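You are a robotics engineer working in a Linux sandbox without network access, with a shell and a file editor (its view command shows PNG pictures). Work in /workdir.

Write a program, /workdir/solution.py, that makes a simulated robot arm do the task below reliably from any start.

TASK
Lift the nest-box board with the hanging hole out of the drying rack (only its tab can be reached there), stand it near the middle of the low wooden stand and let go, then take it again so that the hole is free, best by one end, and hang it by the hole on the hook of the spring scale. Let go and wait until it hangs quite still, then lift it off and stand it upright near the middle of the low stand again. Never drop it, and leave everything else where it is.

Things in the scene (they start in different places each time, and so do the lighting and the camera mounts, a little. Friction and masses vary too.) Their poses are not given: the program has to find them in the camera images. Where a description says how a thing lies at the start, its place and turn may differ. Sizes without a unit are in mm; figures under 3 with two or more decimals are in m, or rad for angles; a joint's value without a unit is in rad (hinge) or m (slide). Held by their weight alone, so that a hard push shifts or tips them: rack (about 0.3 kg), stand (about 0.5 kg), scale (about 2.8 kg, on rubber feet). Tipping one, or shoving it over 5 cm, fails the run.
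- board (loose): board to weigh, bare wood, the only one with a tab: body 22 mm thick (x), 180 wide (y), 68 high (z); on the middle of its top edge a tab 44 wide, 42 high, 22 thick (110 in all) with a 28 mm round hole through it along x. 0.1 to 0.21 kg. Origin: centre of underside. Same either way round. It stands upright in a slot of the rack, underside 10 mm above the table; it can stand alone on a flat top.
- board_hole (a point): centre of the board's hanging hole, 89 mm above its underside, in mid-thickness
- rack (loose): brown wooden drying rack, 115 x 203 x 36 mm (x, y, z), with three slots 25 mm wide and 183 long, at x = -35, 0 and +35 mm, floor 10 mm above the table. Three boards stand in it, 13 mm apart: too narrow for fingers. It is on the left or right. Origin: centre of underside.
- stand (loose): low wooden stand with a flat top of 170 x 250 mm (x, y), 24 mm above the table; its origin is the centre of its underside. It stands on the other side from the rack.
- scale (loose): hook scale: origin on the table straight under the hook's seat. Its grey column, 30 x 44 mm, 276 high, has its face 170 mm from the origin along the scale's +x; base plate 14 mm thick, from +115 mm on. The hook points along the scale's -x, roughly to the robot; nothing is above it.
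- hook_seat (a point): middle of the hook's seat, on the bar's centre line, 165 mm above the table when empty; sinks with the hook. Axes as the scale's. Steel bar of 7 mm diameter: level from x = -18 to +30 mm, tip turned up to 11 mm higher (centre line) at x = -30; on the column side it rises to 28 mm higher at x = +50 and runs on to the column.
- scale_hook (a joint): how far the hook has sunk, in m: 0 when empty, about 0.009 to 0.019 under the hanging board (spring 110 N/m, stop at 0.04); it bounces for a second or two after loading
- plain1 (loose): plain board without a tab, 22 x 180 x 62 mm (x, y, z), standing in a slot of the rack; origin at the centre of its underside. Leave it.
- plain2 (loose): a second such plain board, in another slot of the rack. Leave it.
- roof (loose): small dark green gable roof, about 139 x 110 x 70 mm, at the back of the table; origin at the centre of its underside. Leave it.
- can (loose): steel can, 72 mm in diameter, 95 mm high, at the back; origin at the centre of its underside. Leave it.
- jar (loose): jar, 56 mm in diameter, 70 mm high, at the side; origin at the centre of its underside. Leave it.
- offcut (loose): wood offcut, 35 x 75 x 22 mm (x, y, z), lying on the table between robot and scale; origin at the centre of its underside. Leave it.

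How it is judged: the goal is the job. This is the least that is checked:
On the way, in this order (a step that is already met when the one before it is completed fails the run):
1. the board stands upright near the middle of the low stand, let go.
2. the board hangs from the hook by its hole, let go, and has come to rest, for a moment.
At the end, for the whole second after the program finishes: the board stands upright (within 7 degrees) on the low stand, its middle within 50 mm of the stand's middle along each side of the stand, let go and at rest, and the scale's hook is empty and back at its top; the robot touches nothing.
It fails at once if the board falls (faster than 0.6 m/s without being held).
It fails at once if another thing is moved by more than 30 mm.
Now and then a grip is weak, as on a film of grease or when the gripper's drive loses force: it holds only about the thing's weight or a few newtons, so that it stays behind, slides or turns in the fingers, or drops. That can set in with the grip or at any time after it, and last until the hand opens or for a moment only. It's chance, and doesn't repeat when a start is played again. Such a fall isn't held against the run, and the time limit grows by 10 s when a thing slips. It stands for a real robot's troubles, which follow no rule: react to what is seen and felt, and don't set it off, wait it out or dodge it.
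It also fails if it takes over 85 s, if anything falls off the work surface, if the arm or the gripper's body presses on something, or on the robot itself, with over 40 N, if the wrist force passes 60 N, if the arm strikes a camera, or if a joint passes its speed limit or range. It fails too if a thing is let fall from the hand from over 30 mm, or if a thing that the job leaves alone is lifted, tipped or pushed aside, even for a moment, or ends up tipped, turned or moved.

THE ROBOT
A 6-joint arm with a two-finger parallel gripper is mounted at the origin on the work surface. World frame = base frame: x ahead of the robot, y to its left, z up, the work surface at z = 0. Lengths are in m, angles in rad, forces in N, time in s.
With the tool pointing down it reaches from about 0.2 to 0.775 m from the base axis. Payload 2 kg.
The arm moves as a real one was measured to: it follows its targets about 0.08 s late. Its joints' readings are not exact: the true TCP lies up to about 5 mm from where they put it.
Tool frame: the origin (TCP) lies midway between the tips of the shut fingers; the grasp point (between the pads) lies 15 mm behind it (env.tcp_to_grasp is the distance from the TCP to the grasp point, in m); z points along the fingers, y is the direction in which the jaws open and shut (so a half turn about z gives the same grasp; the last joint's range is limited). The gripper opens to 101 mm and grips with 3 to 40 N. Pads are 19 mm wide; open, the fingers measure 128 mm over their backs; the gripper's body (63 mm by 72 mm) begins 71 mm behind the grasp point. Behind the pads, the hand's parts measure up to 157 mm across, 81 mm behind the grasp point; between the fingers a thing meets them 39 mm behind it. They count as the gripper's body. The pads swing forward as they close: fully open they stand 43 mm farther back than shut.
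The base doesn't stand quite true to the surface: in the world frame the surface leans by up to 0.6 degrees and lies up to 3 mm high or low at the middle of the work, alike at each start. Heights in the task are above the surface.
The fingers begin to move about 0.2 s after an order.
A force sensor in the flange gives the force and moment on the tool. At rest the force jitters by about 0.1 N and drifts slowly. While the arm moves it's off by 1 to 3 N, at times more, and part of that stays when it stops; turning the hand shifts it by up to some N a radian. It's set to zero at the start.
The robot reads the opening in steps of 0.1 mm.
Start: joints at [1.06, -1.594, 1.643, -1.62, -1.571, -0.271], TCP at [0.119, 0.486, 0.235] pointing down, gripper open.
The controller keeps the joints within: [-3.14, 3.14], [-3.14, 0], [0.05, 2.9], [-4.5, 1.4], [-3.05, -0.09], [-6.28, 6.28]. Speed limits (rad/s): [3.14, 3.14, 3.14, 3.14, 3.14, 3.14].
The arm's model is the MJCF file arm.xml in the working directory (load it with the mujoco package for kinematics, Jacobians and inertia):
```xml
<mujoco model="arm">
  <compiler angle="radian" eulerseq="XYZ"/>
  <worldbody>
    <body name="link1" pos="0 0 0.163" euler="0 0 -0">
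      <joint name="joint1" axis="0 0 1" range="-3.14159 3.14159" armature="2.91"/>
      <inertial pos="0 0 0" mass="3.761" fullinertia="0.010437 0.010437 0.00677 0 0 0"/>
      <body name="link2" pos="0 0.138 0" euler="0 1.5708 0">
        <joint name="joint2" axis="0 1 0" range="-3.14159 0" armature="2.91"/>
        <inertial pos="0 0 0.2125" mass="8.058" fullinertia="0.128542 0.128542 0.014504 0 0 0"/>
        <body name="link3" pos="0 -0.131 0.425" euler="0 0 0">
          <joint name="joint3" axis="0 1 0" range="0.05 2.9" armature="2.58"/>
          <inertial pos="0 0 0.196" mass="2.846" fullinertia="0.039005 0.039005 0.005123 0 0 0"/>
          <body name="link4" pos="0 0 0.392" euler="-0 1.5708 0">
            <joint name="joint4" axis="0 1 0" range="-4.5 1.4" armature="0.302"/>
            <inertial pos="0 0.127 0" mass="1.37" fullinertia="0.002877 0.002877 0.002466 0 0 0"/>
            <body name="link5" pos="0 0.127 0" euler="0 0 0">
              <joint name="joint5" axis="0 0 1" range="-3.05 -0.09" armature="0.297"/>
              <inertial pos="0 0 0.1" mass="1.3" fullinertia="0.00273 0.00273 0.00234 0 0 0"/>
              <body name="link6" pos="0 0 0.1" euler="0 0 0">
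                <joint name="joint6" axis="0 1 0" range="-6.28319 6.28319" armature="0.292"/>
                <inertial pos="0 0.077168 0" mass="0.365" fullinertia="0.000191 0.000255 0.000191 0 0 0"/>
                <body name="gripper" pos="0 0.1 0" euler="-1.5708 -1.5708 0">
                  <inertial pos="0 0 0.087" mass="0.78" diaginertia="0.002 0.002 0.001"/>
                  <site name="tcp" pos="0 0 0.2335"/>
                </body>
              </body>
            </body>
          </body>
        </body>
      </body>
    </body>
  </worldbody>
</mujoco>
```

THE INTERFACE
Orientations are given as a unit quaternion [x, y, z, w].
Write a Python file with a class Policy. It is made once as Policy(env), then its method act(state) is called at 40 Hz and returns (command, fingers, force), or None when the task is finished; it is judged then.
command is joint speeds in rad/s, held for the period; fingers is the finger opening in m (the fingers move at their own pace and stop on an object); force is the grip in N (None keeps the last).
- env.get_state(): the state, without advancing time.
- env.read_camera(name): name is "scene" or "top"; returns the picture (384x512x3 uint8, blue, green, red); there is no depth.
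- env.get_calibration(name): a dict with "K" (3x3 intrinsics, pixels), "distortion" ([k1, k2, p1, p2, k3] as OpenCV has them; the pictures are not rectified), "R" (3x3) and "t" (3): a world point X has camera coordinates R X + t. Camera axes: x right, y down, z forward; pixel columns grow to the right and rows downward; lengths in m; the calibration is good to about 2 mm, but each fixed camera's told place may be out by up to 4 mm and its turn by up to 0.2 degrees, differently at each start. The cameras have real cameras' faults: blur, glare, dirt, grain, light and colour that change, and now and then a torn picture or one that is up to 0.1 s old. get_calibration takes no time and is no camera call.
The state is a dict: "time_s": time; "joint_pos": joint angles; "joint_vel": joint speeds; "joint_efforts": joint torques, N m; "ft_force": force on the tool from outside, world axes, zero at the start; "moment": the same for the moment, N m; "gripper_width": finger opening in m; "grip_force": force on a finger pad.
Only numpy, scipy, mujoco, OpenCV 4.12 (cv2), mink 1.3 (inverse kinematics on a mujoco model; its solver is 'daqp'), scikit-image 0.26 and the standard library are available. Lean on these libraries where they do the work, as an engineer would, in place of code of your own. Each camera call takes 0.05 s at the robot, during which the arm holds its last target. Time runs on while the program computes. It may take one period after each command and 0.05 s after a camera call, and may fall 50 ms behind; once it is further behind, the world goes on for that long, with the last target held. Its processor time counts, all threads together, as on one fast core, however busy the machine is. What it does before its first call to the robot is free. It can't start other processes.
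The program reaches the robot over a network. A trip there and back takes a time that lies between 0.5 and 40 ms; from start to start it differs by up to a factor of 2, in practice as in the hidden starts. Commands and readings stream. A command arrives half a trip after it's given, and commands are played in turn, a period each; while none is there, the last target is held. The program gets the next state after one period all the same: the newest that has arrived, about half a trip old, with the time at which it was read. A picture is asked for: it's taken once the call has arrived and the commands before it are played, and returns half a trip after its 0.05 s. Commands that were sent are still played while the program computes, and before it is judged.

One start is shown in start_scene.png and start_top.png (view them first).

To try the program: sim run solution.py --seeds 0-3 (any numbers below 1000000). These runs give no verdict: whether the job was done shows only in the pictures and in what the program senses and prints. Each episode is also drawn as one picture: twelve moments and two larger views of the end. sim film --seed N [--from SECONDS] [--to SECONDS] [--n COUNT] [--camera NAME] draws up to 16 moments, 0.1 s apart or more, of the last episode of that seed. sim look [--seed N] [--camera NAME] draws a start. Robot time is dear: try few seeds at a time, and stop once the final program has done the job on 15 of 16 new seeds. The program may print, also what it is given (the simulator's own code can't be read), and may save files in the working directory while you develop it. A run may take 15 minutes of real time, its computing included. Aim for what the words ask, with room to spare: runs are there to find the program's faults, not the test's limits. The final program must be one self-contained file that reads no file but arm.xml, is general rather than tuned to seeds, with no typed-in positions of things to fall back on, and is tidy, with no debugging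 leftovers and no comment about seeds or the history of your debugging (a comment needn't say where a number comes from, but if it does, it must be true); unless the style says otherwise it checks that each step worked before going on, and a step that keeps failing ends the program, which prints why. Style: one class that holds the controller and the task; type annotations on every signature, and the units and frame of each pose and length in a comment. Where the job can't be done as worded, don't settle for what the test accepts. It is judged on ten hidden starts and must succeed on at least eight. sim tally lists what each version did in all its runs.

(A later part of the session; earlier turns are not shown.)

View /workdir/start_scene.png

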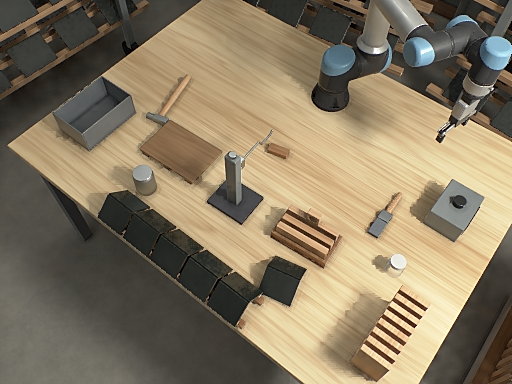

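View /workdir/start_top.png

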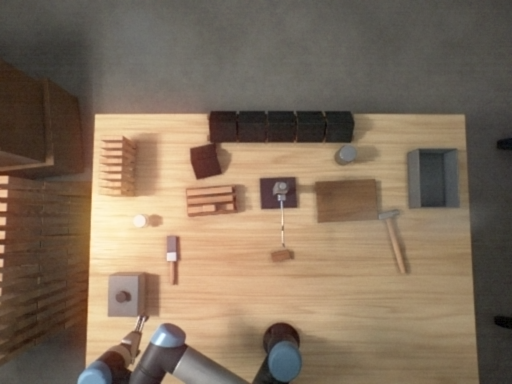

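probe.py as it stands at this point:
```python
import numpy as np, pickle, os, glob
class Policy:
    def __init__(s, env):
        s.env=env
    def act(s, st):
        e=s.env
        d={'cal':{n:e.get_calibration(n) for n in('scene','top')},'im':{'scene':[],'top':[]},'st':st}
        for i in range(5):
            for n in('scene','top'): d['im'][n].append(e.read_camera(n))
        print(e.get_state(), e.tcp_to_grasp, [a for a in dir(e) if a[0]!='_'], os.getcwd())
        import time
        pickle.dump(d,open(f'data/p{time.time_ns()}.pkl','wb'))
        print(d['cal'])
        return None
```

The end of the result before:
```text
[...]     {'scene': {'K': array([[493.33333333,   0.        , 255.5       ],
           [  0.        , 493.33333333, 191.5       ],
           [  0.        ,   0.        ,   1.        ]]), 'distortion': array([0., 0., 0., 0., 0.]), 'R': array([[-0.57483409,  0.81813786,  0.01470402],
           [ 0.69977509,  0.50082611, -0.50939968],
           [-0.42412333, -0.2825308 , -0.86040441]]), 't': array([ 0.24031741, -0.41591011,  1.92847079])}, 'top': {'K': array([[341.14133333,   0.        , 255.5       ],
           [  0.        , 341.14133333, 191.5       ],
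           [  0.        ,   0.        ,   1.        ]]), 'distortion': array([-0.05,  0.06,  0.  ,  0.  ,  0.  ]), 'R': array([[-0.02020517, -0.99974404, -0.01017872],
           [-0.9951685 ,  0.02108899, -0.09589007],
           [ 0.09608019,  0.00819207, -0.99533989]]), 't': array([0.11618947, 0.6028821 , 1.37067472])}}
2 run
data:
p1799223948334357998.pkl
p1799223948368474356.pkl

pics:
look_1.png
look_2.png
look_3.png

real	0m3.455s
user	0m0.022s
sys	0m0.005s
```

```bash
cd /workdir; sed -i '/print(/d' probe.py; sim run probe.py --seeds 2-15 | grep -c ran; ls data pics; python -c "
import pickle,glob,cv2,numpy as np
fs=sorted(glob.glob('data/p*.pkl'))
for n,sl in (('scene',np.s_[70:330,100:420]),('top',np.s_[100:320,120:440])):
    ims=[cv2.resize(pickle.load(open(f,'rb'))['im'][n][0][sl],None,fx=1.5,fy=1.5,interpolation=cv2.INTER_CUBIC) for f in fs]
    cv2.imwrite(f'/tmp/{n}.png',np.vstack([np.hstack(ims[i:i+4]) for i in range(0,16,4)]))
"
```

View /tmp/scene.png

View /tmp/top.png

```text
14
data:
p1799223948334357998.pkl
p1799223948368474356.pkl
p1799223959981441774.pkl
p1799223960547692290.pkl
p1799223960562910329.pkl
p1799223960655487924.pkl
p1799223964899980051.pkl
p1799223965395770201.pkl
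p1799223965447241488.pkl
p1799223965474180157.pkl
p1799223969708327124.pkl
p1799223970339082017.pkl
p1799223970451053250.pkl
p1799223970594606562.pkl
p1799223973492165209.pkl
p1799223974026818447.pkl

pics:
look_1.png
look_2.png
look_3.png
```

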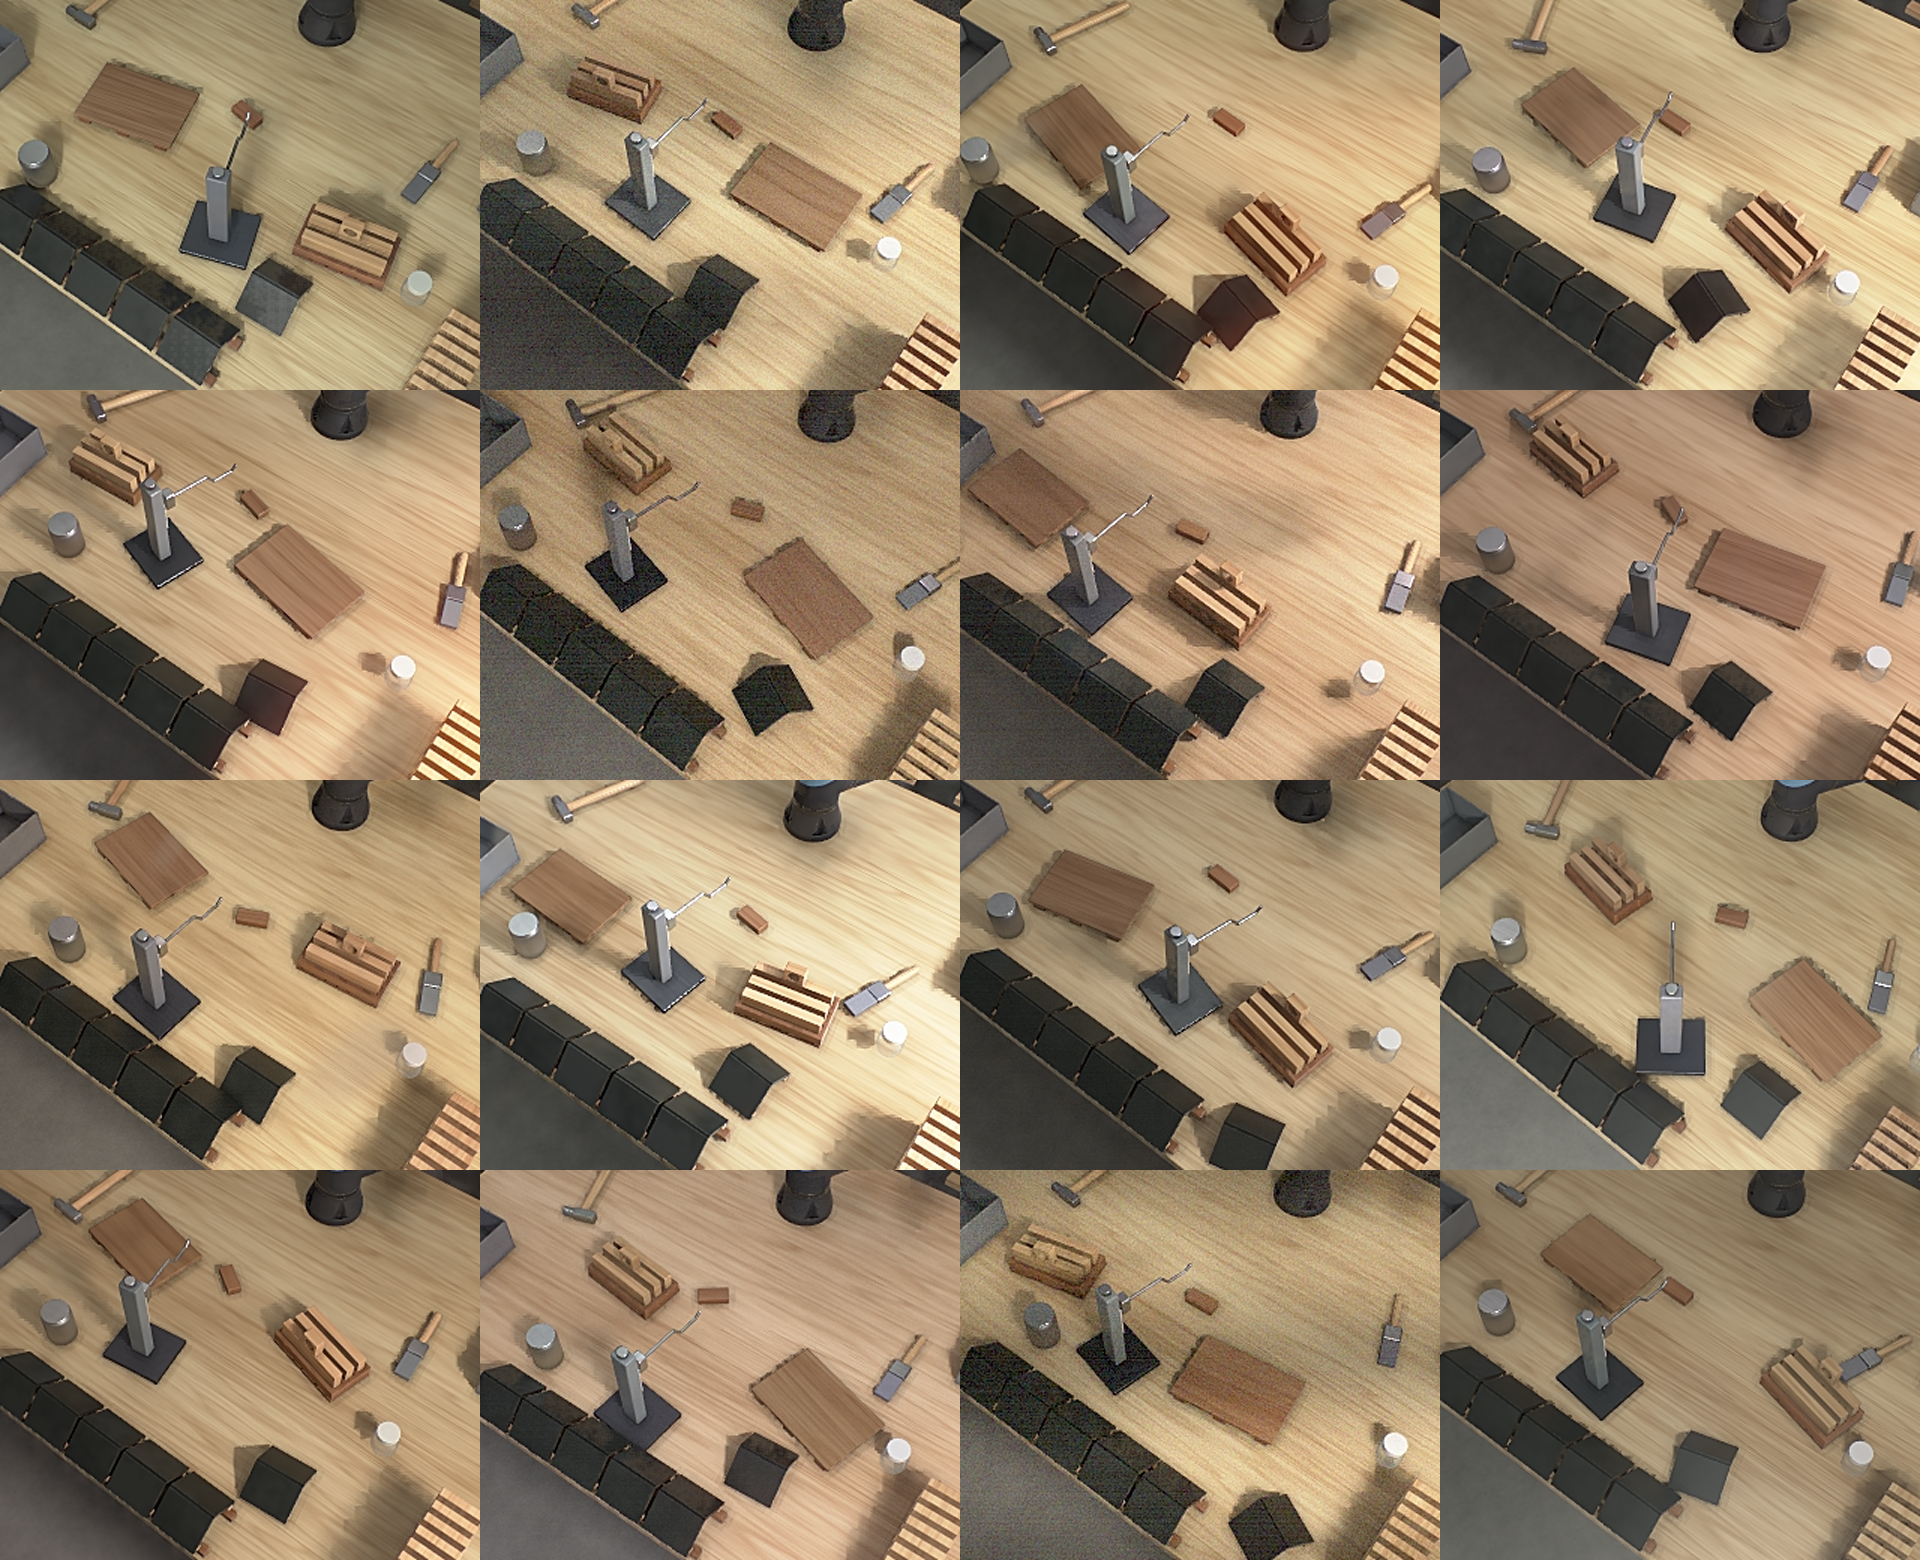

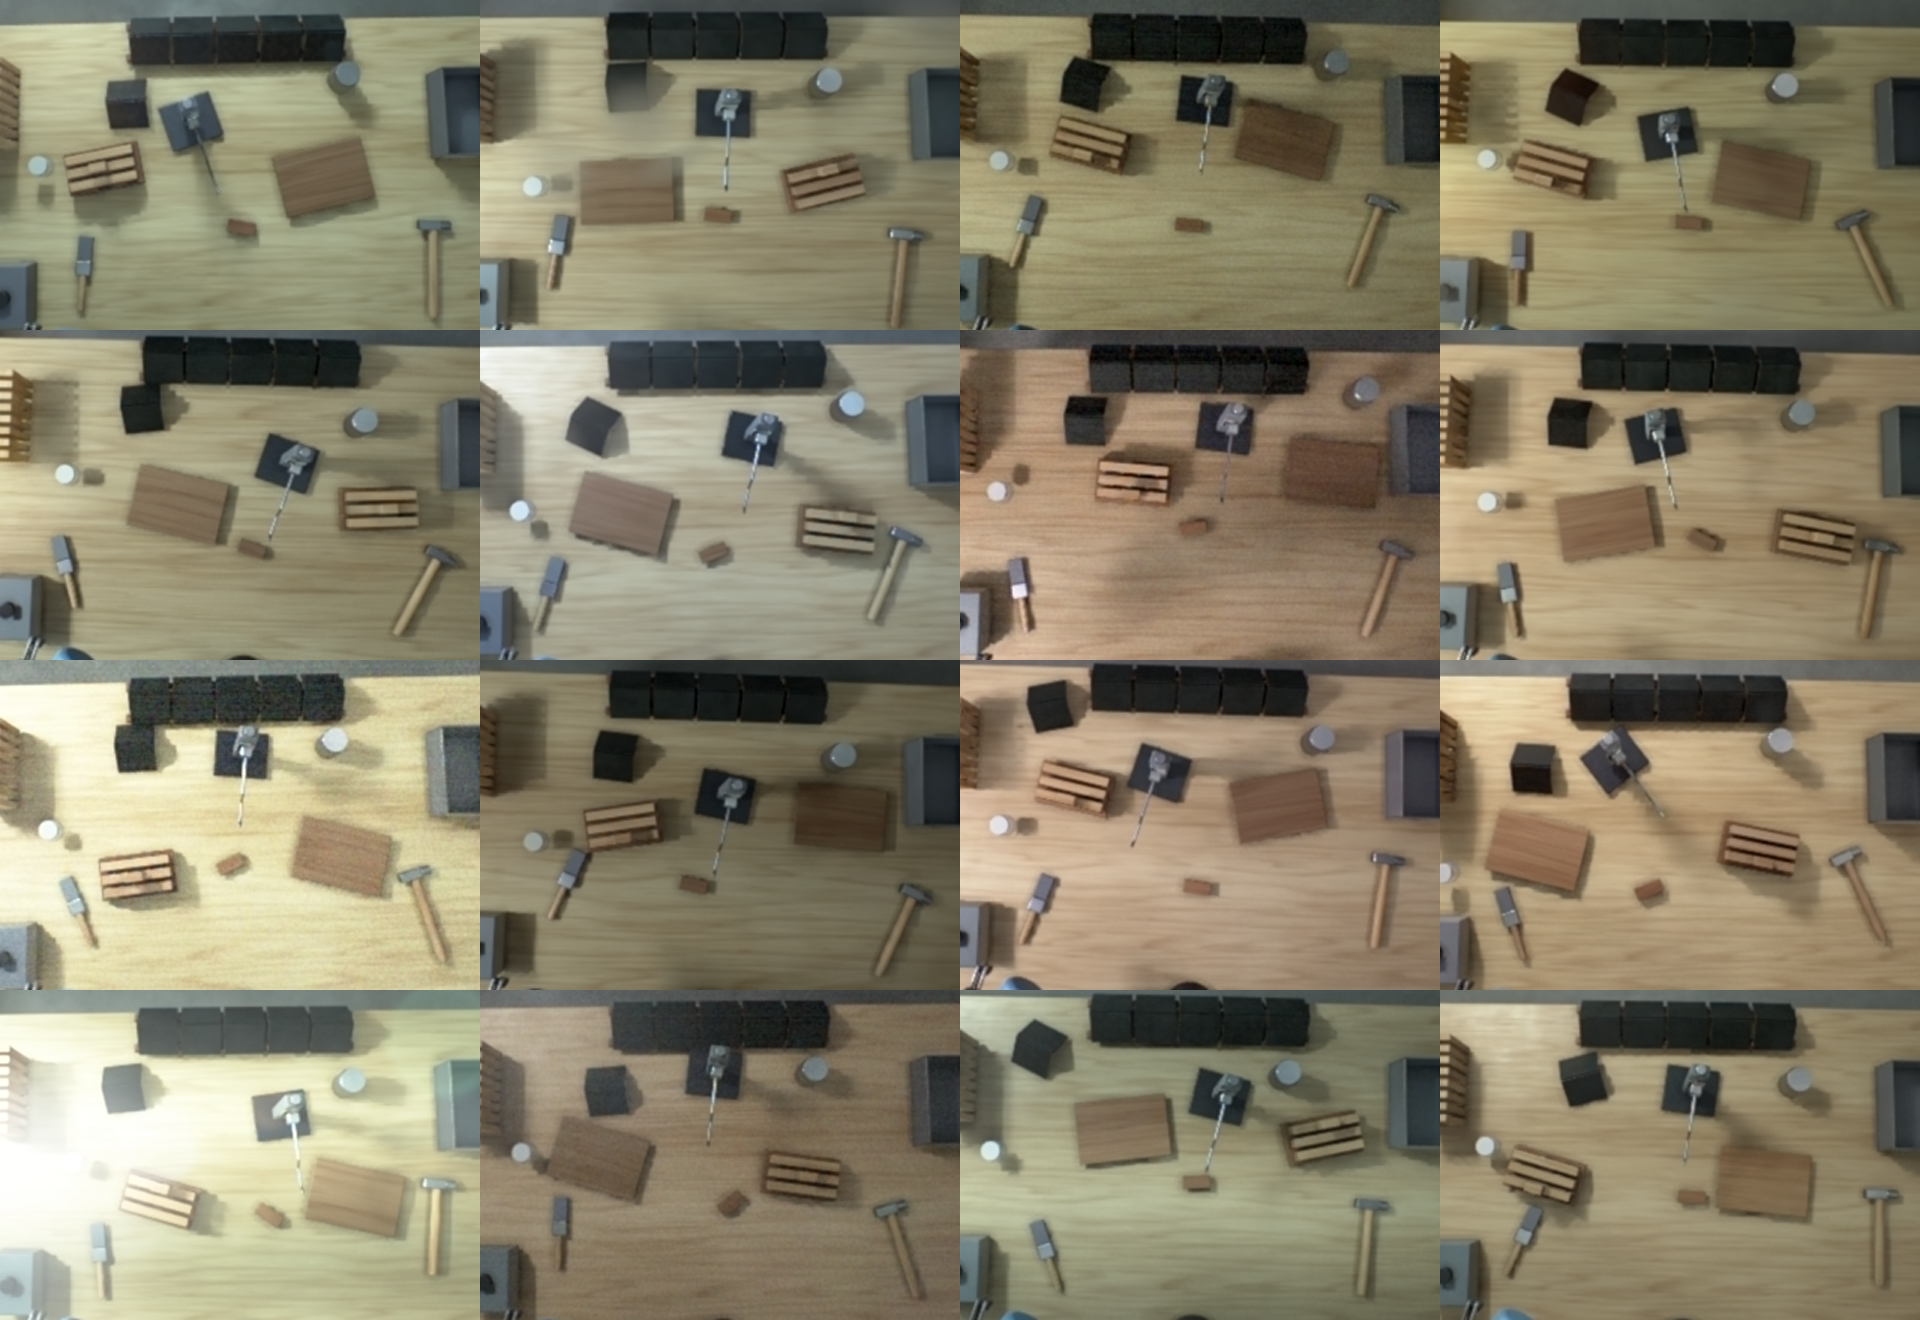

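```bash
cd /workdir; cat > vis.py <<'E'
import cv2, numpy as np
from scipy.spatial.transform import Rotation
from scipy.ndimage import maximum_filter1d
CAMERAS=("scene","top")
def make_pose(xyz=(0,0,0), yaw=0.0, pitch=0.0, roll=0.0):
    T=np.eye(4); T[:3,:3]=Rotation.from_euler("ZYX",[yaw,pitch,roll]).as_matrix(); T[:3,3]=xyz; return T
def apply(T,p): return np.asarray(p)@T[:3,:3].T+T[:3,3]
def yaw_of(T): return float(np.arctan2(T[1,0],T[0,0]))
def make_view(cal,ims):
    im=np.median(np.stack(ims),axis=0).astype(np.float32)
    K=cal['K']
    if np.any(cal['distortion']):
        mx,my=cv2.initUndistortRectifyMap(K,cal['distortion'],None,K,im.shape[1::-1],cv2.CV_32FC1)
        im=cv2.remap(im,mx,my,cv2.INTER_CUBIC,borderMode=cv2.BORDER_REPLICATE)
    return dict(image=im,P=K@np.c_[cal['R'],cal['t']],eye=-cal['R'].T@cal['t'])
def project(v,p):
    h=p@v['P'][:,:3].T+v['P'][:,3]; return h[...,:2]/h[...,2:]
def plan_view(v,T,size,cell,image=None):
    # rows along local x, columns along local y
    r,c=size
    G=np.array([[0,cell,-cell*(r-1)/2],[cell,0,-cell*(c-1)/2],[0,0,0],[0,0,1]])
    return cv2.warpPerspective(v['image'] if image is None else image,v['P']@T@G,(c,r),flags=cv2.INTER_LINEAR|cv2.WARP_INVERSE_MAP,borderMode=cv2.BORDER_REPLICATE)
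E
cat > t0.py <<'E'
from vis import *
import pickle,glob
fs=sorted(glob.glob('data/p*.pkl'))
out=[]
for i in (3,9,11):
    d=pickle.load(open(fs[i],'rb'))
    row=[]
    for n in CAMERAS:
        v=make_view(d['cal'][n],d['im'][n]); print(v['eye'])
        im=plan_view(v,make_pose((.62,0,.014)),(600,600),0.001)
        row.append(im)
    out.append(np.vstack(row))
cv2.imwrite('/tmp/a.png',np.hstack(out))
d=pickle.load(open(fs[3],'rb'))
cv2.imwrite('/tmp/b.png',cv2.resize(make_view(d['cal']['scene'],d['im']['scene'])['image'][20:160,410:512],None,fx=7,fy=7,interpolation=cv2.INTER_CUBIC))
E
python t0.py
```

View /tmp/a.png

View /tmp/b.png

```text
[1.26160902 0.59268396 1.46735465]
[0.47129232 0.07936938 1.42743282]
[1.27731429 0.57656977 1.44229744]
[0.50154724 0.10233639 1.41738537]
[1.25223538 0.58239052 1.4781517 ]
[0.49018524 0.09929527 1.41624489]
[ WARN:0@0.381] global loadsave.cpp:1063 imwrite_ Unsupported depth image for selected encoder is fallbacked to CV_8U.
```

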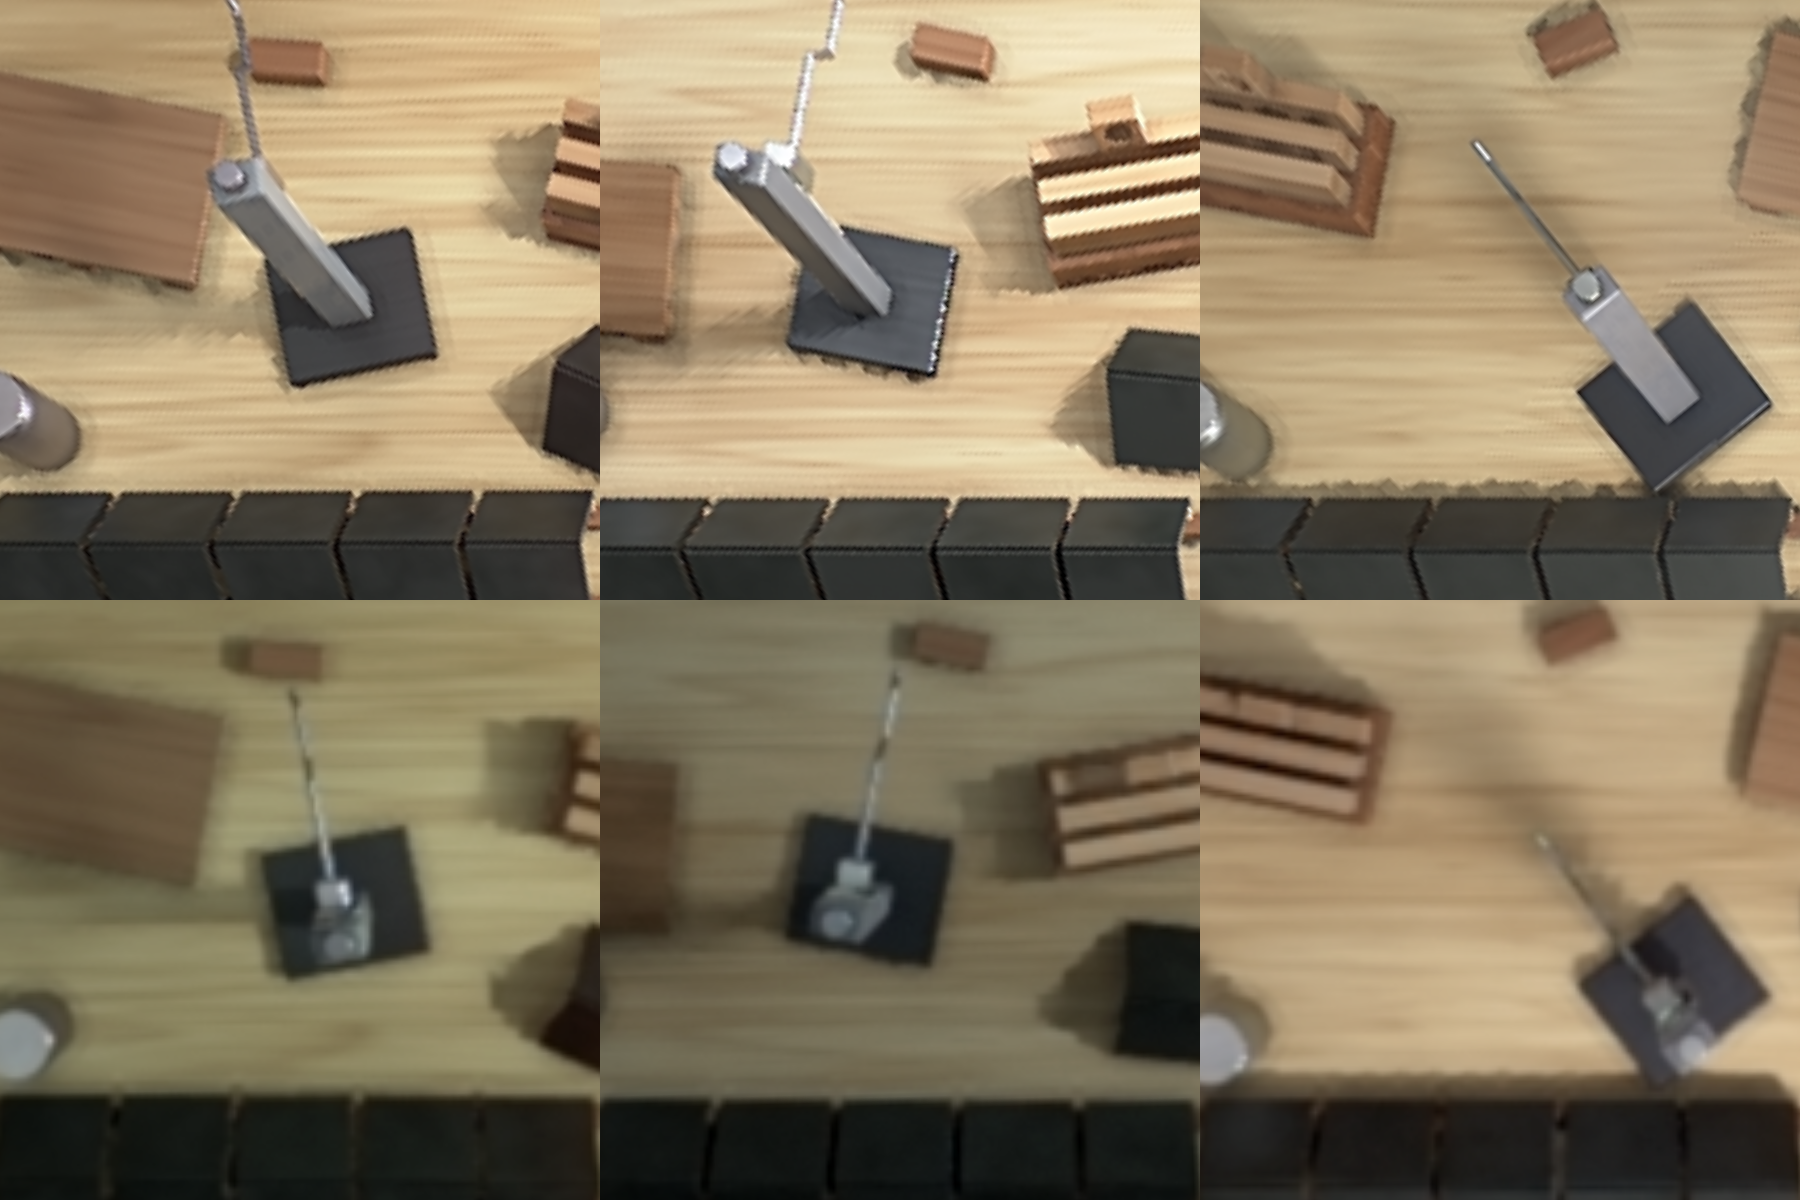

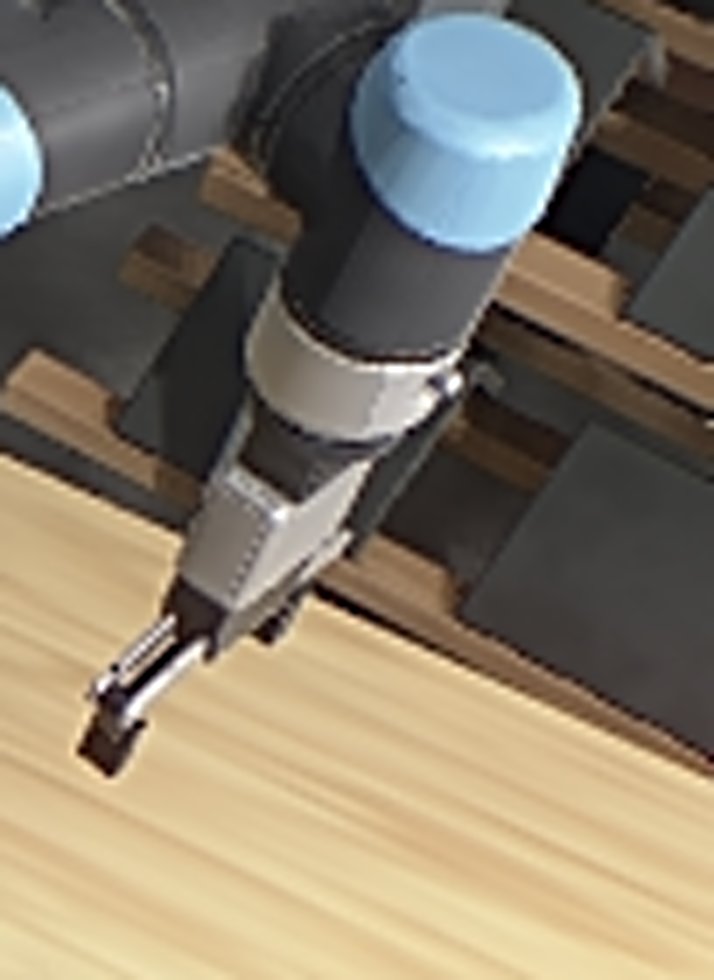

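```bash
cd /workdir; cat > vis.py <<'E'
from __future__ import annotations

from typing import Any, Callable, Generator, Sequence

import cv2
import mink
import mujoco
import numpy as np
from scipy.spatial.transform import Rotation

Array = np.ndarray
View = dict[str, Array]   # "image" (undistorted BGR), "P" (world m -> pixels), "eye" (world m)
Shape = dict[str, Array]  # see make_shape
Command = tuple[Array, float, float]  # joint speeds (rad/s), finger opening (m), grip (N)
Steps = Generator[Command, None, Any]

CAMERAS = ("scene", "top")

# Sizes in m, each in the frame of its own thing.
THICKNESS, HALF_WIDTH, BODY_HEIGHT = 0.022, 0.090, 0.068
TAB_HALF_WIDTH, BOARD_HEIGHT, HOLE_HEIGHT, HOLE_RADIUS = 0.022, 0.110, 0.089, 0.014
SLOTS, SLOT_FLOOR = (-0.035, 0.0, 0.035), 0.010
STAND_HEIGHT = 0.024
SEAT_HEIGHT, BAR_RADIUS = 0.165, 0.0035
SPRING = 110.0  # N/m


def make_pose(xyz: Sequence[float] = (0, 0, 0), yaw: float = 0.0, pitch: float = 0.0,
              roll: float = 0.0) -> Array:
    """4x4 pose from a position (m) and z-y-x angles (rad), in the parent's frame."""
    pose = np.eye(4)
    pose[:3, :3] = Rotation.from_euler("ZYX", [yaw, pitch, roll]).as_matrix()
    pose[:3, 3] = xyz
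    return pose


def apply(pose: Array, points: Array | Sequence[float]) -> Array:
    """Points (m) from the pose's own frame into its parent's frame."""
    return np.asarray(points) @ pose[:3, :3].T + pose[:3, 3]


def yaw_of(pose: Array) -> float:
    """Heading (rad) of the pose's x axis in its parent's frame."""
    return float(np.arctan2(pose[1, 0], pose[0, 0]))


def box(x: Sequence[float], y: Sequence[float], z: Sequence[float]) -> Array:
    """Lowest and highest corner (m) of an axis-aligned box, from its three ranges."""
    return np.array([x, y, z], float).T


def polyline(points: Sequence[Sequence[float]]) -> list[Array]:
    """Segments (m) joining consecutive points."""
    return [np.array(pair, float) for pair in zip(points[:-1], points[1:])]


def box_edges(corners: Array) -> list[Array]:
    """The twelve edges (m) of a box."""
    (x0, y0, z0), (x1, y1, z1) = corners
    ring = [(x0, y0), (x1, y0), (x1, y1), (x0, y1), (x0, y0)]
    return (polyline([(*p, z0) for p in ring]) + polyline([(*p, z1) for p in ring])
            + [np.array([(*p, z0), (*p, z1)]) for p in ring[:4]])


def make_shape(solids: Sequence[Array], edges: Sequence[Array], bars: Sequence[Array] = ()) -> Shape:
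    """A thing's look, in m in its own frame: boxes that hide, and edges and thin bars cut into pieces."""
    pieces, is_bar = [], []
    for index, (start, end) in enumerate([*edges, *bars]):
        count = int(np.ceil(np.linalg.norm(end - start) / 0.015))
        pieces += polyline(np.linspace(start, end, count + 1))
        is_bar += [index >= len(edges)] * count
    return {"solids": np.array(solids), "pieces": np.array(pieces), "is_bar": np.array(is_bar)}


def board_parts(x: float = 0.0, z: float = 0.0) -> tuple[list[Array], list[Array]]:
    """Solids and edges (m) of the board, with its origin at (x, 0, z)."""
    faces = (x - THICKNESS / 2, x + THICKNESS / 2)
    half = [(HALF_WIDTH, 0), (HALF_WIDTH, BODY_HEIGHT), (TAB_HALF_WIDTH, BODY_HEIGHT),
            (TAB_HALF_WIDTH, BOARD_HEIGHT)]
    outline = half + [(-y, h) for y, h in reversed(half)]
    hole = [(HOLE_RADIUS * np.cos(a), HOLE_HEIGHT + HOLE_RADIUS * np.sin(a))
            for a in np.linspace(0, 2 * np.pi, 10, endpoint=False)]
    edges = [np.array([(face, y, z + h) for face in faces]) for y, h in outline]
    for face in faces:
        for loop in (outline, hole):
            edges += polyline([(face, y, z + h) for y, h in loop + loop[:1]])
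    return [box(faces, (-HALF_WIDTH, HALF_WIDTH), (z, z + BODY_HEIGHT)),
            box(faces, (-TAB_HALF_WIDTH, TAB_HALF_WIDTH), (z + BODY_HEIGHT, z + BOARD_HEIGHT))], edges


def rack_shape(tab_slot: float | None) -> Shape:
    """The full rack, with the tabbed board in the slot at x = tab_slot (m, rack frame), if given."""
    solids = [box((-0.0575, 0.0575), (-0.1015, 0.1015), (0, 0.036))]
    solids += [box((x - THICKNESS / 2, x + THICKNESS / 2), (-HALF_WIDTH, HALF_WIDTH), (SLOT_FLOOR, 0.072))
               for x in SLOTS if x != tab_slot]
    edges = [edge for solid in solids for edge in box_edges(solid)]
    if tab_slot is not None:
        more_solids, more_edges = board_parts(tab_slot, SLOT_FLOOR)
        solids, edges = solids + more_solids, edges + more_edges
    return make_shape(solids, edges)


def scale_shape() -> Shape:
    """Base plate (its size measured in pictures), column and empty hook."""
    plate = box((0.115, 0.240), (-0.070, 0.070), (0.003, 0.014))
    column = box((0.170, 0.200), (-0.022, 0.022), (0.014, 0.276))
    hook = [(x, 0, SEAT_HEIGHT + z)
            for x, z in ((-0.030, 0.011), (-0.018, 0), (0.030, 0), (0.050, 0.028), (0.140, 0.028))]
    return make_shape([plate, column], box_edges(plate) + box_edges(column), polyline(hook))


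def stand_shape() -> Shape:
    """The stand's top; its feet are hardly seen."""
    top = box((-0.085, 0.085), (-0.125, 0.125), (0.012, STAND_HEIGHT))
    return make_shape([top], box_edges(top)[4:8])


BOARD, SCALE, STAND = make_shape(*board_parts()), scale_shape(), stand_shape()


def make_view(calibration: dict[str, Array], pictures: Sequence[Array]) -> View:
    """One undistorted view from a burst; the median drops grain and torn pictures."""
    image = np.median(np.stack(pictures), axis=0).astype(np.float32)
    K, R, t = calibration["K"], calibration["R"], calibration["t"]
    maps = cv2.initUndistortRectifyMap(K, calibration["distortion"], None, K, image.shape[1::-1], cv2.CV_32FC1)
    image = cv2.remap(image, *maps, cv2.INTER_CUBIC, borderMode=cv2.BORDER_REPLICATE).clip(0, 255)
    return {"image": image, "P": K @ np.c_[R, t], "eye": -R.T @ t}


def shifted(view: View, shift: Array) -> View:
    """The view with everything projected `shift` pixels further."""
    return {**view, "P": np.array([[1, 0, shift[0]], [0, 1, shift[1]], [0, 0, 1]]) @ view["P"]}


def project(view: View, points: Array) -> Array:
    """Pixels of points given in m in the world frame."""
    scaled = points @ view["P"][:, :3].T + view["P"][:, 3]
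    return scaled[..., :2] / scaled[..., 2:]


def hidden(points: Array, eye: Array, solids: Array) -> Array:
    """Which points a box hides from the eye (all in m, in one frame)."""
    inner = solids + np.array([[0.0003], [-0.0003]])
    reach = (inner[None] - points[:, None, None]) / (eye - points + 1e-12)[:, None, None]
    enter, leave = reach.min(axis=2).max(axis=2), reach.max(axis=2).min(axis=2)
    return ((enter < leave) & (leave > 0)).any(axis=1)


PROFILE_STEP, PROFILE_HALF = 0.25, 36  # pixels between samples; samples on either side of a piece


def edge_profiles(view: View, shape: Shape, pose: Array,
                  blockers: Sequence[tuple[Array, Array]]) -> tuple[Array, Array, Array]:
    """Edge strength across each visible piece of a shape at `pose` (world frame).

    Also returns each piece's image normal, and the pixels it moves along that normal
    per m and rad of motion in the shape's own frame.
    """
    middles = shape["pieces"].mean(axis=1)
    seen = ~hidden(middles, apply(np.linalg.inv(pose), view["eye"]), shape["solids"])
    for frame, solids in blockers:
        inverse = np.linalg.inv(frame)
        seen &= ~hidden(apply(inverse @ pose, middles), apply(inverse, view["eye"]), solids)
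    ends = project(view, apply(pose, shape["pieces"]))
    length = np.linalg.norm(ends[:, 1] - ends[:, 0], axis=1)
    seen &= length > 0.7
    if not seen.any():
        return np.zeros((0, 2 * PROFILE_HALF + 1)), np.zeros((0, 2)), np.zeros((0, 6))
    middles, ends, length, is_bar = middles[seen], ends[seen], length[seen], shape["is_bar"][seen]
    along = ends[:, 1] - ends[:, 0]
    normal = along[:, ::-1] * [1, -1] / length[:, None]

    margin = 8
    across = np.arange(-PROFILE_HALF - margin, PROFILE_HALF + margin + 1) * PROFILE_STEP
    stations = ends[:, None, 0] + np.array([0.125, 0.375, 0.625, 0.875])[:, None] * along[:, None]
    grid = (stations[:, :, None] + across[:, None] * normal[:, None, None]).astype(np.float32)
    colours = cv2.remap(view["image"], grid.reshape(-1, len(across), 2), None, cv2.INTER_CUBIC,
                        borderMode=cv2.BORDER_REPLICATE).reshape(len(ends), 4, -1, 3).mean(axis=1)
    step = np.roll(colours, -3, axis=1) - np.roll(colours, 3, axis=1)
    ridge = colours - (np.roll(colours, -margin, axis=1) + np.roll(colours, margin, axis=1)) / 2
    change = np.where(is_bar[:, None, None], ridge, step)[:, margin:-margin]
    grey = change.mean(axis=2, keepdims=True)
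    contrast = np.linalg.norm(grey + 2.0 * (change - grey), axis=2)
    weight = np.minimum(length / 3.0, 1.0) * np.where(is_bar, 3.0, 1.0)
    strength = weight[:, None] * np.log1p(contrast / 12.0)

    motions = [np.broadcast_to(axis, middles.shape) for axis in np.eye(3)]
    motions += [np.cross(axis, middles) for axis in np.eye(3)]
    here = project(view, apply(pose, middles))
    jacobian = [((project(view, apply(pose, middles + 1e-4 * motion)) - here) * normal).sum(axis=1) / 1e-4
                for motion in motions]
    return strength, normal, np.array(jacobian).T


def fit_shape(views: Sequence[View], shape: Shape, pose: Array, spread: Sequence[float],
              shift_spread: float = 0.0, blockers: Sequence[tuple[Array, Array]] = (),
              rounds: int = 3) -> tuple[Array, Array, float]:
    """Move a shape from `pose` (world frame) until its edges lie on those in the views.

    spread: how far it is expected to be off, x y z in m and turns in rad, in its own frame.
    shift_spread: the same for each camera's calibration, in pixels.
    blockers: (world pose, boxes) of other things that may hide it.
    Returns the pose, the cameras' pixel shifts and the edge strength gained per piece.
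    """
    rng = np.random.default_rng(0)
    sigma = np.r_[spread, np.full(2 * len(views), shift_spread)]
    total = np.zeros(len(sigma))  # the correction so far, in units of sigma
    start, shifts, quality = pose, np.zeros((len(views), 2)), 0.0
    for done in range(rounds):
        strengths, rows = [], []
        for index, view in enumerate(views):
            strength, normal, jacobian = edge_profiles(shifted(view, shifts[index]), shape, pose, blockers)
            row = np.zeros((len(normal), len(sigma)))
            row[:, :6], row[:, 6 + 2 * index:8 + 2 * index] = jacobian, normal
            strengths.append(strength)
            rows.append(row)
        strength = np.vstack(strengths)
        if len(strength) < 8:
            return pose, shifts, 0.0
        strength = (strength - np.median(strength, axis=1, keepdims=True)).astype(np.float32)
        slope = (np.vstack(rows) * sigma / PROFILE_STEP).astype(np.float32).T
        centre = np.arange(len(strength)) * strength.shape[1] + PROFILE_HALF

        # Cross-entropy search on the linearised motion: edge strength has many local peaks.
        mean, root = np.zeros(len(sigma)), np.eye(len(sigma)) * (0.25 if done else 1.0)
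        for _ in range(7):
            trials = (mean + rng.standard_normal((300 if done else 700, len(sigma))) @ root.T).astype(np.float32)
            offsets = np.rint(trials @ slope).clip(-PROFILE_HALF, PROFILE_HALF).astype(np.intp)
            gain = strength.take(offsets + centre).sum(axis=1)
            best = np.argsort(0.5 * ((trials + total) ** 2).sum(axis=1) - gain)[:25]
            root = np.linalg.cholesky(1.3 * np.cov(trials[best].T) + 1e-5 * np.eye(len(sigma)))
            mean = trials[best].mean(axis=0)
        total += mean
        quality = float(gain[best].mean() / len(strength))
        x, y, z, roll, pitch, yaw = (total * sigma)[:6]
        pose, shifts = start @ make_pose((x, y, z), yaw, pitch, roll), (total * sigma)[6:].reshape(-1, 2)
    return pose, shifts, quality


CELL = 0.005  # m per pixel of a plan view
SEARCH_CENTRE, SEARCH_CELLS = (0.55, 0.0), 270  # m, world frame; side of the searched square


def plan_view(view: View, image: Array, frame: Array, cells: int) -> Array:
    """The image laid on the x-y plane of `frame` (world pose): rows along x, columns along y."""
    corner = -CELL * (cells - 1) / 2
    to_plane = np.array([[0, CELL, corner], [CELL, 0, corner], [0, 0, 0], [0, 0, 1]])
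    return cv2.warpPerspective(image, view["P"] @ frame @ to_plane, (cells, cells),
                               flags=cv2.INTER_LINEAR | cv2.WARP_INVERSE_MAP, borderMode=cv2.BORDER_REPLICATE)


def make_template(patches: Sequence[tuple[float, float, float, float]]) -> Array:
    """Plan-view template painted from rectangles (x centre, x size, y size in m; value), first at the back."""
    fine = 5
    x, y = ((np.arange(cells * fine) + 0.5 - cells * fine / 2) * CELL / fine
            for cells in (int(size / CELL) | 1 for size in patches[0][1:3]))
    canvas = np.zeros((len(x), len(y)), np.float32)
    for centre, depth, width, value in patches:
        canvas[np.ix_(abs(x - centre) < depth / 2, abs(y) < width / 2)] = value
    return cv2.resize(canvas, None, fx=1 / fine, fy=1 / fine, interpolation=cv2.INTER_AREA)


def search_plan(views: Sequence[View], features: Sequence[Array], template: Array, height: float,
                yaws: Array, count: int) -> list[Array]:
    """World poses, on the table, of the best matches of a template that lies `height` m above it."""
    pad = [(size // 2, size // 2) for size in template.shape]
    span = (np.arange(SEARCH_CELLS) - (SEARCH_CELLS - 1) / 2) * CELL
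    found = []
    for yaw in yaws:
        frame = make_pose((*SEARCH_CENTRE, height), yaw)
        score = sum(cv2.dilate(cv2.matchTemplate(plan_view(view, feature, frame, SEARCH_CELLS), template,
                                                 cv2.TM_CCOEFF_NORMED), np.ones((2, 2)))
                    for view, feature in zip(views, features))
        score = np.pad(score, pad)
        peaks = np.argwhere((score == cv2.dilate(score, np.ones((11, 11)))) & (score > 0.3))
        places = apply(frame, np.c_[span[peaks] - CELL / 2, np.zeros(len(peaks))])
        found += [(score[tuple(peak)], place[:2], yaw) for peak, place in zip(peaks, places)
                  if place[0] > 0.15 and np.hypot(*place[:2]) < 0.9]
    poses: list[Array] = []
    for _, place, yaw in sorted(found, key=lambda match: -match[0]):
        if len(poses) < count and all(np.linalg.norm(place - other[:2, 3]) > 0.05 for other in poses):
            poses.append(make_pose((*place, 0), yaw))
    return poses


ON_TABLE = (0.006, 0.006, 0, 0, 0, 0.05)  # spread of a plan-view match, m and rad
CAMERA_ERROR = 1.0  # pixels


def locate_things(views):
    yaws = np.radians(np.arange(-48, 49, 6))
    blue, green, red = zip(*(cv2.split(np.log(view["image"] + 15)) for view in views))
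    out={}
    t=make_template([(0, 0.21, 0.29, 0), (0, 0.17, 0.25, 1)])
    c=search_plan(views,[r-g for r,g in zip(red,green)],t,STAND_HEIGHT,yaws,2)
    out['stand']=[fit_shape(views,STAND,p,ON_TABLE,CAMERA_ERROR) for p in c]
    t=make_template([(0, 0.16, 0.175, 1), (0, 0.125, 0.14, 0), (0.005,0.05,0.05,0.5)])
    c=search_plan(views,red,t,0.014,yaws,3)
    out['scale']=[fit_shape(views,SCALE,p@make_pose((-.1775,0,0)),ON_TABLE,CAMERA_ERROR) for p in c]
    t=make_template([(0, 0.135, 0.22, 1), (0, 0.115, 0.20, 0)]+[(x,THICKNESS,0.18,1) for x in SLOTS])
    c=search_plan(views,green,t,0.073,yaws,2)
    out['rack']=[fit_shape(views,rack_shape(None),p,ON_TABLE,CAMERA_ERROR) for p in c]
    return out
E
cat > dbg.py <<'E'
import numpy as np, cv2
def overlay(m, view, items, half=42, z=5, blockers=()):
    shape,pose=items[0]
    c=m.project(view,m.apply(pose,shape['pieces'].reshape(-1,3))); c=((c.min(0)+c.max(0))/2).astype(int)
    im=cv2.getRectSubPix(view['image'],(2*half+1,2*half+1),(float(c[0]),float(c[1])))
    im=cv2.resize(im,None,fx=z,fy=z,interpolation=cv2.INTER_CUBIC).clip(0,255).astype(np.uint8)
    for shape,pose in items:
        mid=shape['pieces'].mean(1)
        seen=~m.hidden(mid,m.apply(np.linalg.inv(pose),view['eye']),shape['solids'])
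        for frame, solids in blockers:
            inv=np.linalg.inv(frame); seen&=~m.hidden(m.apply(inv@pose,mid),m.apply(inv,view['eye']),solids)
        for p in m.project(view,m.apply(pose,mid[seen])):
            q=((p-c+half+.5)*z-.5)*16
            cv2.circle(im,(int(q[0]),int(q[1])),20,(255,0,0),-1,cv2.LINE_AA,4)
    return im
def grid(ims,n):
    ims=list(ims)
    while len(ims)%n: ims.append(ims[0]*0)
    return np.vstack([np.hstack(ims[i:i+n]) for i in range(0,len(ims),n)])
E
cat > t1.py <<'E'
import vis as m
from vis import *
from dbg import *
import pickle,glob,time
cv2.setNumThreads(1)
np.set_printoptions(precision=3,suppress=True,linewidth=200)
ims={k:[] for k in('stand','scale','rack')}
for i,f in enumerate(sorted(glob.glob('data/p*.pkl'))):
    d=pickle.load(open(f,'rb')); t=time.process_time()
    views=[make_view(d['cal'][n],d['im'][n]) for n in CAMERAS]
    o=locate_things(views); print(i,'t',time.process_time()-t)
    for k,sh in (('stand',STAND),('scale',SCALE),('rack',rack_shape(None))):
        p,s,q=max(o[k],key=lambda r:r[2])
        print('  ',k,np.array([r[2] for r in o[k]]),p[:2,3],round(np.degrees(yaw_of(p)),1),s.ravel())
        if i<8: ims[k]+=[overlay(m,shifted(v,x),[(sh,p)],half=48) for v,x in zip(views,s)]
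for k in ims: cv2.imwrite(f'/tmp/{k}.png',grid(ims[k],4))
E
OMP_NUM_THREADS=1 python t1.py
```

```text
0 t 0.37226568
   stand [0.847 0.531] [ 0.501 -0.22 ] 11.9 [-0.685  0.627 -0.114  0.963]
   scale [1.376 0.497 0.188] [0.491 0.078] 18.7 [-0.428 -0.087 -0.382  1.702]
   rack [0.527 0.545] [0.566 0.381] 10.6 [-0.577  0.901 -0.635  0.917]
1 t 0.37376227000000006
   stand [1.127 0.547] [0.456 0.244] 2.2 [ 0.928 -0.688 -0.713 -1.899]
   scale [1.443 0.258 0.314] [ 0.493 -0.016] -1.3 [ 1.462 -0.067 -0.695 -0.795]
   rack [0.737 0.132] [ 0.476 -0.28 ] 13.2 [-0.176 -0.872 -0.398 -1.594]
2 t 0.36928724999999996
   stand [0.825 0.452] [ 0.607 -0.239] -15.0 [ 0.924  0.915  1.343 -0.388]
   scale [0.438 1.395 0.152] [0.537 0.002] -6.2 [ 0.761  0.091  1.144 -0.111]
   rack [0.927 0.112] [0.585 0.292] -13.9 [ 1.354  0.079  0.692 -0.471]
3 t 0.35812274
   stand [0.934 0.44 ] [ 0.498 -0.214] -10.7 [ 0.013  0.802 -0.017 -0.031]
   scale [0.378 1.491 0.156] [0.455 0.007] 13.0 [ 0.623 -0.09  -0.178  1.139]
   rack [0.625 0.489] [0.555 0.349] -14.0 [ 0.256  0.129 -0.029 -0.3  ]
4 t 0.3663104100000001
   stand [1.09  0.735] [0.485 0.189] -11.5 [ 0.537  0.41  -0.192 -0.069]
   scale [1.626 0.424 0.271] [ 0.433 -0.054] -17.8 [-0.249  0.742  0.182 -0.134]
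   rack [0.752 0.346] [ 0.486 -0.358] 3.1 [-0.115  0.694  0.163  0.325]
5 t 0.3791148200000003
   stand [1.062 0.59 ] [0.477 0.265] -15.4 [ 0.306 -0.491 -0.303 -0.171]
   scale [0.355 1.23  0.234] [ 0.506 -0.058] -12.0 [-0.207  0.21  -0.16   1.283]
   rack [0.657 0.337] [ 0.424 -0.316] -7.4 [-1.499 -0.636 -0.335  0.418]
6 t 0.37828053000000006
   stand [0.715 0.813] [0.736 0.127] -0.6 [0.378 0.159 0.443 0.763]
   scale [0.28  1.288 0.182] [ 0.545 -0.059] -6.5 [ 0.042  1.436 -0.47   0.646]
   rack [0.904 0.43 ] [0.572 0.171] -3.9 [0.077 0.635 0.136 1.044]
7 t 0.3613448090000002
   stand [1.098 0.766] [0.449 0.219] 11.0 [ 0.738 -0.315  0.056  0.067]
   scale [0.428 1.401 0.247] [0.523 0.041] 15.4 [0.833 0.247 0.056 0.554]
   rack [0.729 0.32 ] [ 0.428 -0.337] -9.4 [ 0.019 -0.755 -0.463 -0.493]
8 t 0.37430356
   stand [1.04  0.664] [ 0.441 -0.271] -14.6 [ 0.637  0.532  1.267 -0.359]
   scale [1.466 0.449 0.227] [0.554 0.01 ] -5.3 [ 0.341 -0.269  0.684 -0.342]
   rack [0.975 0.146] [0.403 0.282] 6.3 [ 0.891 -0.536  0.395 -1.014]
9 t 0.34258540999999987
   stand [0.881 0.524] [ 0.563 -0.352] -4.7 [-0.025  0.759 -0.026  1.078]
   scale [0.481 1.647 0.189] [0.437 0.002] -10.6 [-0.005  0.817 -0.502  0.508]
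   rack [0.981 0.286] [0.526 0.245] 9.8 [-0.181  0.256 -0.226  0.864]
10 t 0.36282042000000025
   stand [0.933 0.445] [ 0.571 -0.229] 11.3 [0.042 0.946 0.902 0.734]
   scale [1.586 0.145 0.239] [0.481 0.156] -16.9 [-0.095  0.872  1.294  0.421]
   rack [0.823 0.367] [0.602 0.334] -12.2 [0.517 0.665 0.742 0.512]
11 t 0.3515767600000004
   stand [0.791 0.361] [0.469 0.38 ] -12.7 [-0.512  0.031 -0.517  0.486]
   scale [0.438 1.339 0.274] [0.575 0.062] 38.1 [ 0.075  0.191 -0.424  1.2  ]
   rack [0.793 0.338] [ 0.474 -0.218] -11.2 [-0.976 -0.247 -0.271  1.104]
12 t 0.3299931799999998
   stand [0.914 0.434] [ 0.411 -0.302] -12.7 [-0.281  0.431  0.011  0.292]
   scale [0.513 0.187 1.325] [ 0.466 -0.127] 7.9 [-0.029  0.507 -0.594  1.077]
   rack [0.458 0.108] [0.442 0.223] -16.1 [-0.264  0.174 -0.518  0.176]
13 t 0.3599025300000003
   stand [0.931 0.368] [0.52 0.34] -16.9 [ 0.641 -0.394 -0.139 -0.802]
   scale [0.479 0.256 1.282] [0.573 0.041] -7.1 [-0.425 -0.619  0.205  0.132]
   rack [0.721 0.123] [ 0.465 -0.214] -8.1 [-0.186 -0.27  -0.202 -0.262]
14 t 0.34337293000000013
   stand [1.079 0.421] [0.578 0.206] 7.7 [ 0.435  0.713 -0.283  0.302]
   scale [1.331 0.323 0.279] [ 0.5   -0.017] -12.8 [-0.506  0.452  0.478  1.011]
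   rack [0.574 0.111] [ 0.566 -0.34 ] 12.2 [-0.142  1.54   0.194  0.546]
15 t 0.35726190000000013
   stand [0.883 0.256] [ 0.455 -0.21 ] -5.1 [ 0.485 -0.094  0.261  0.472]
   scale [1.2   0.407 0.37 ] [0.525 0.011] -7.6 [-0.069  0.524 -0.118  0.627]
   rack [0.735 0.105] [0.461 0.387] -15.7 [-0.051  0.229  0.235  0.282]
```

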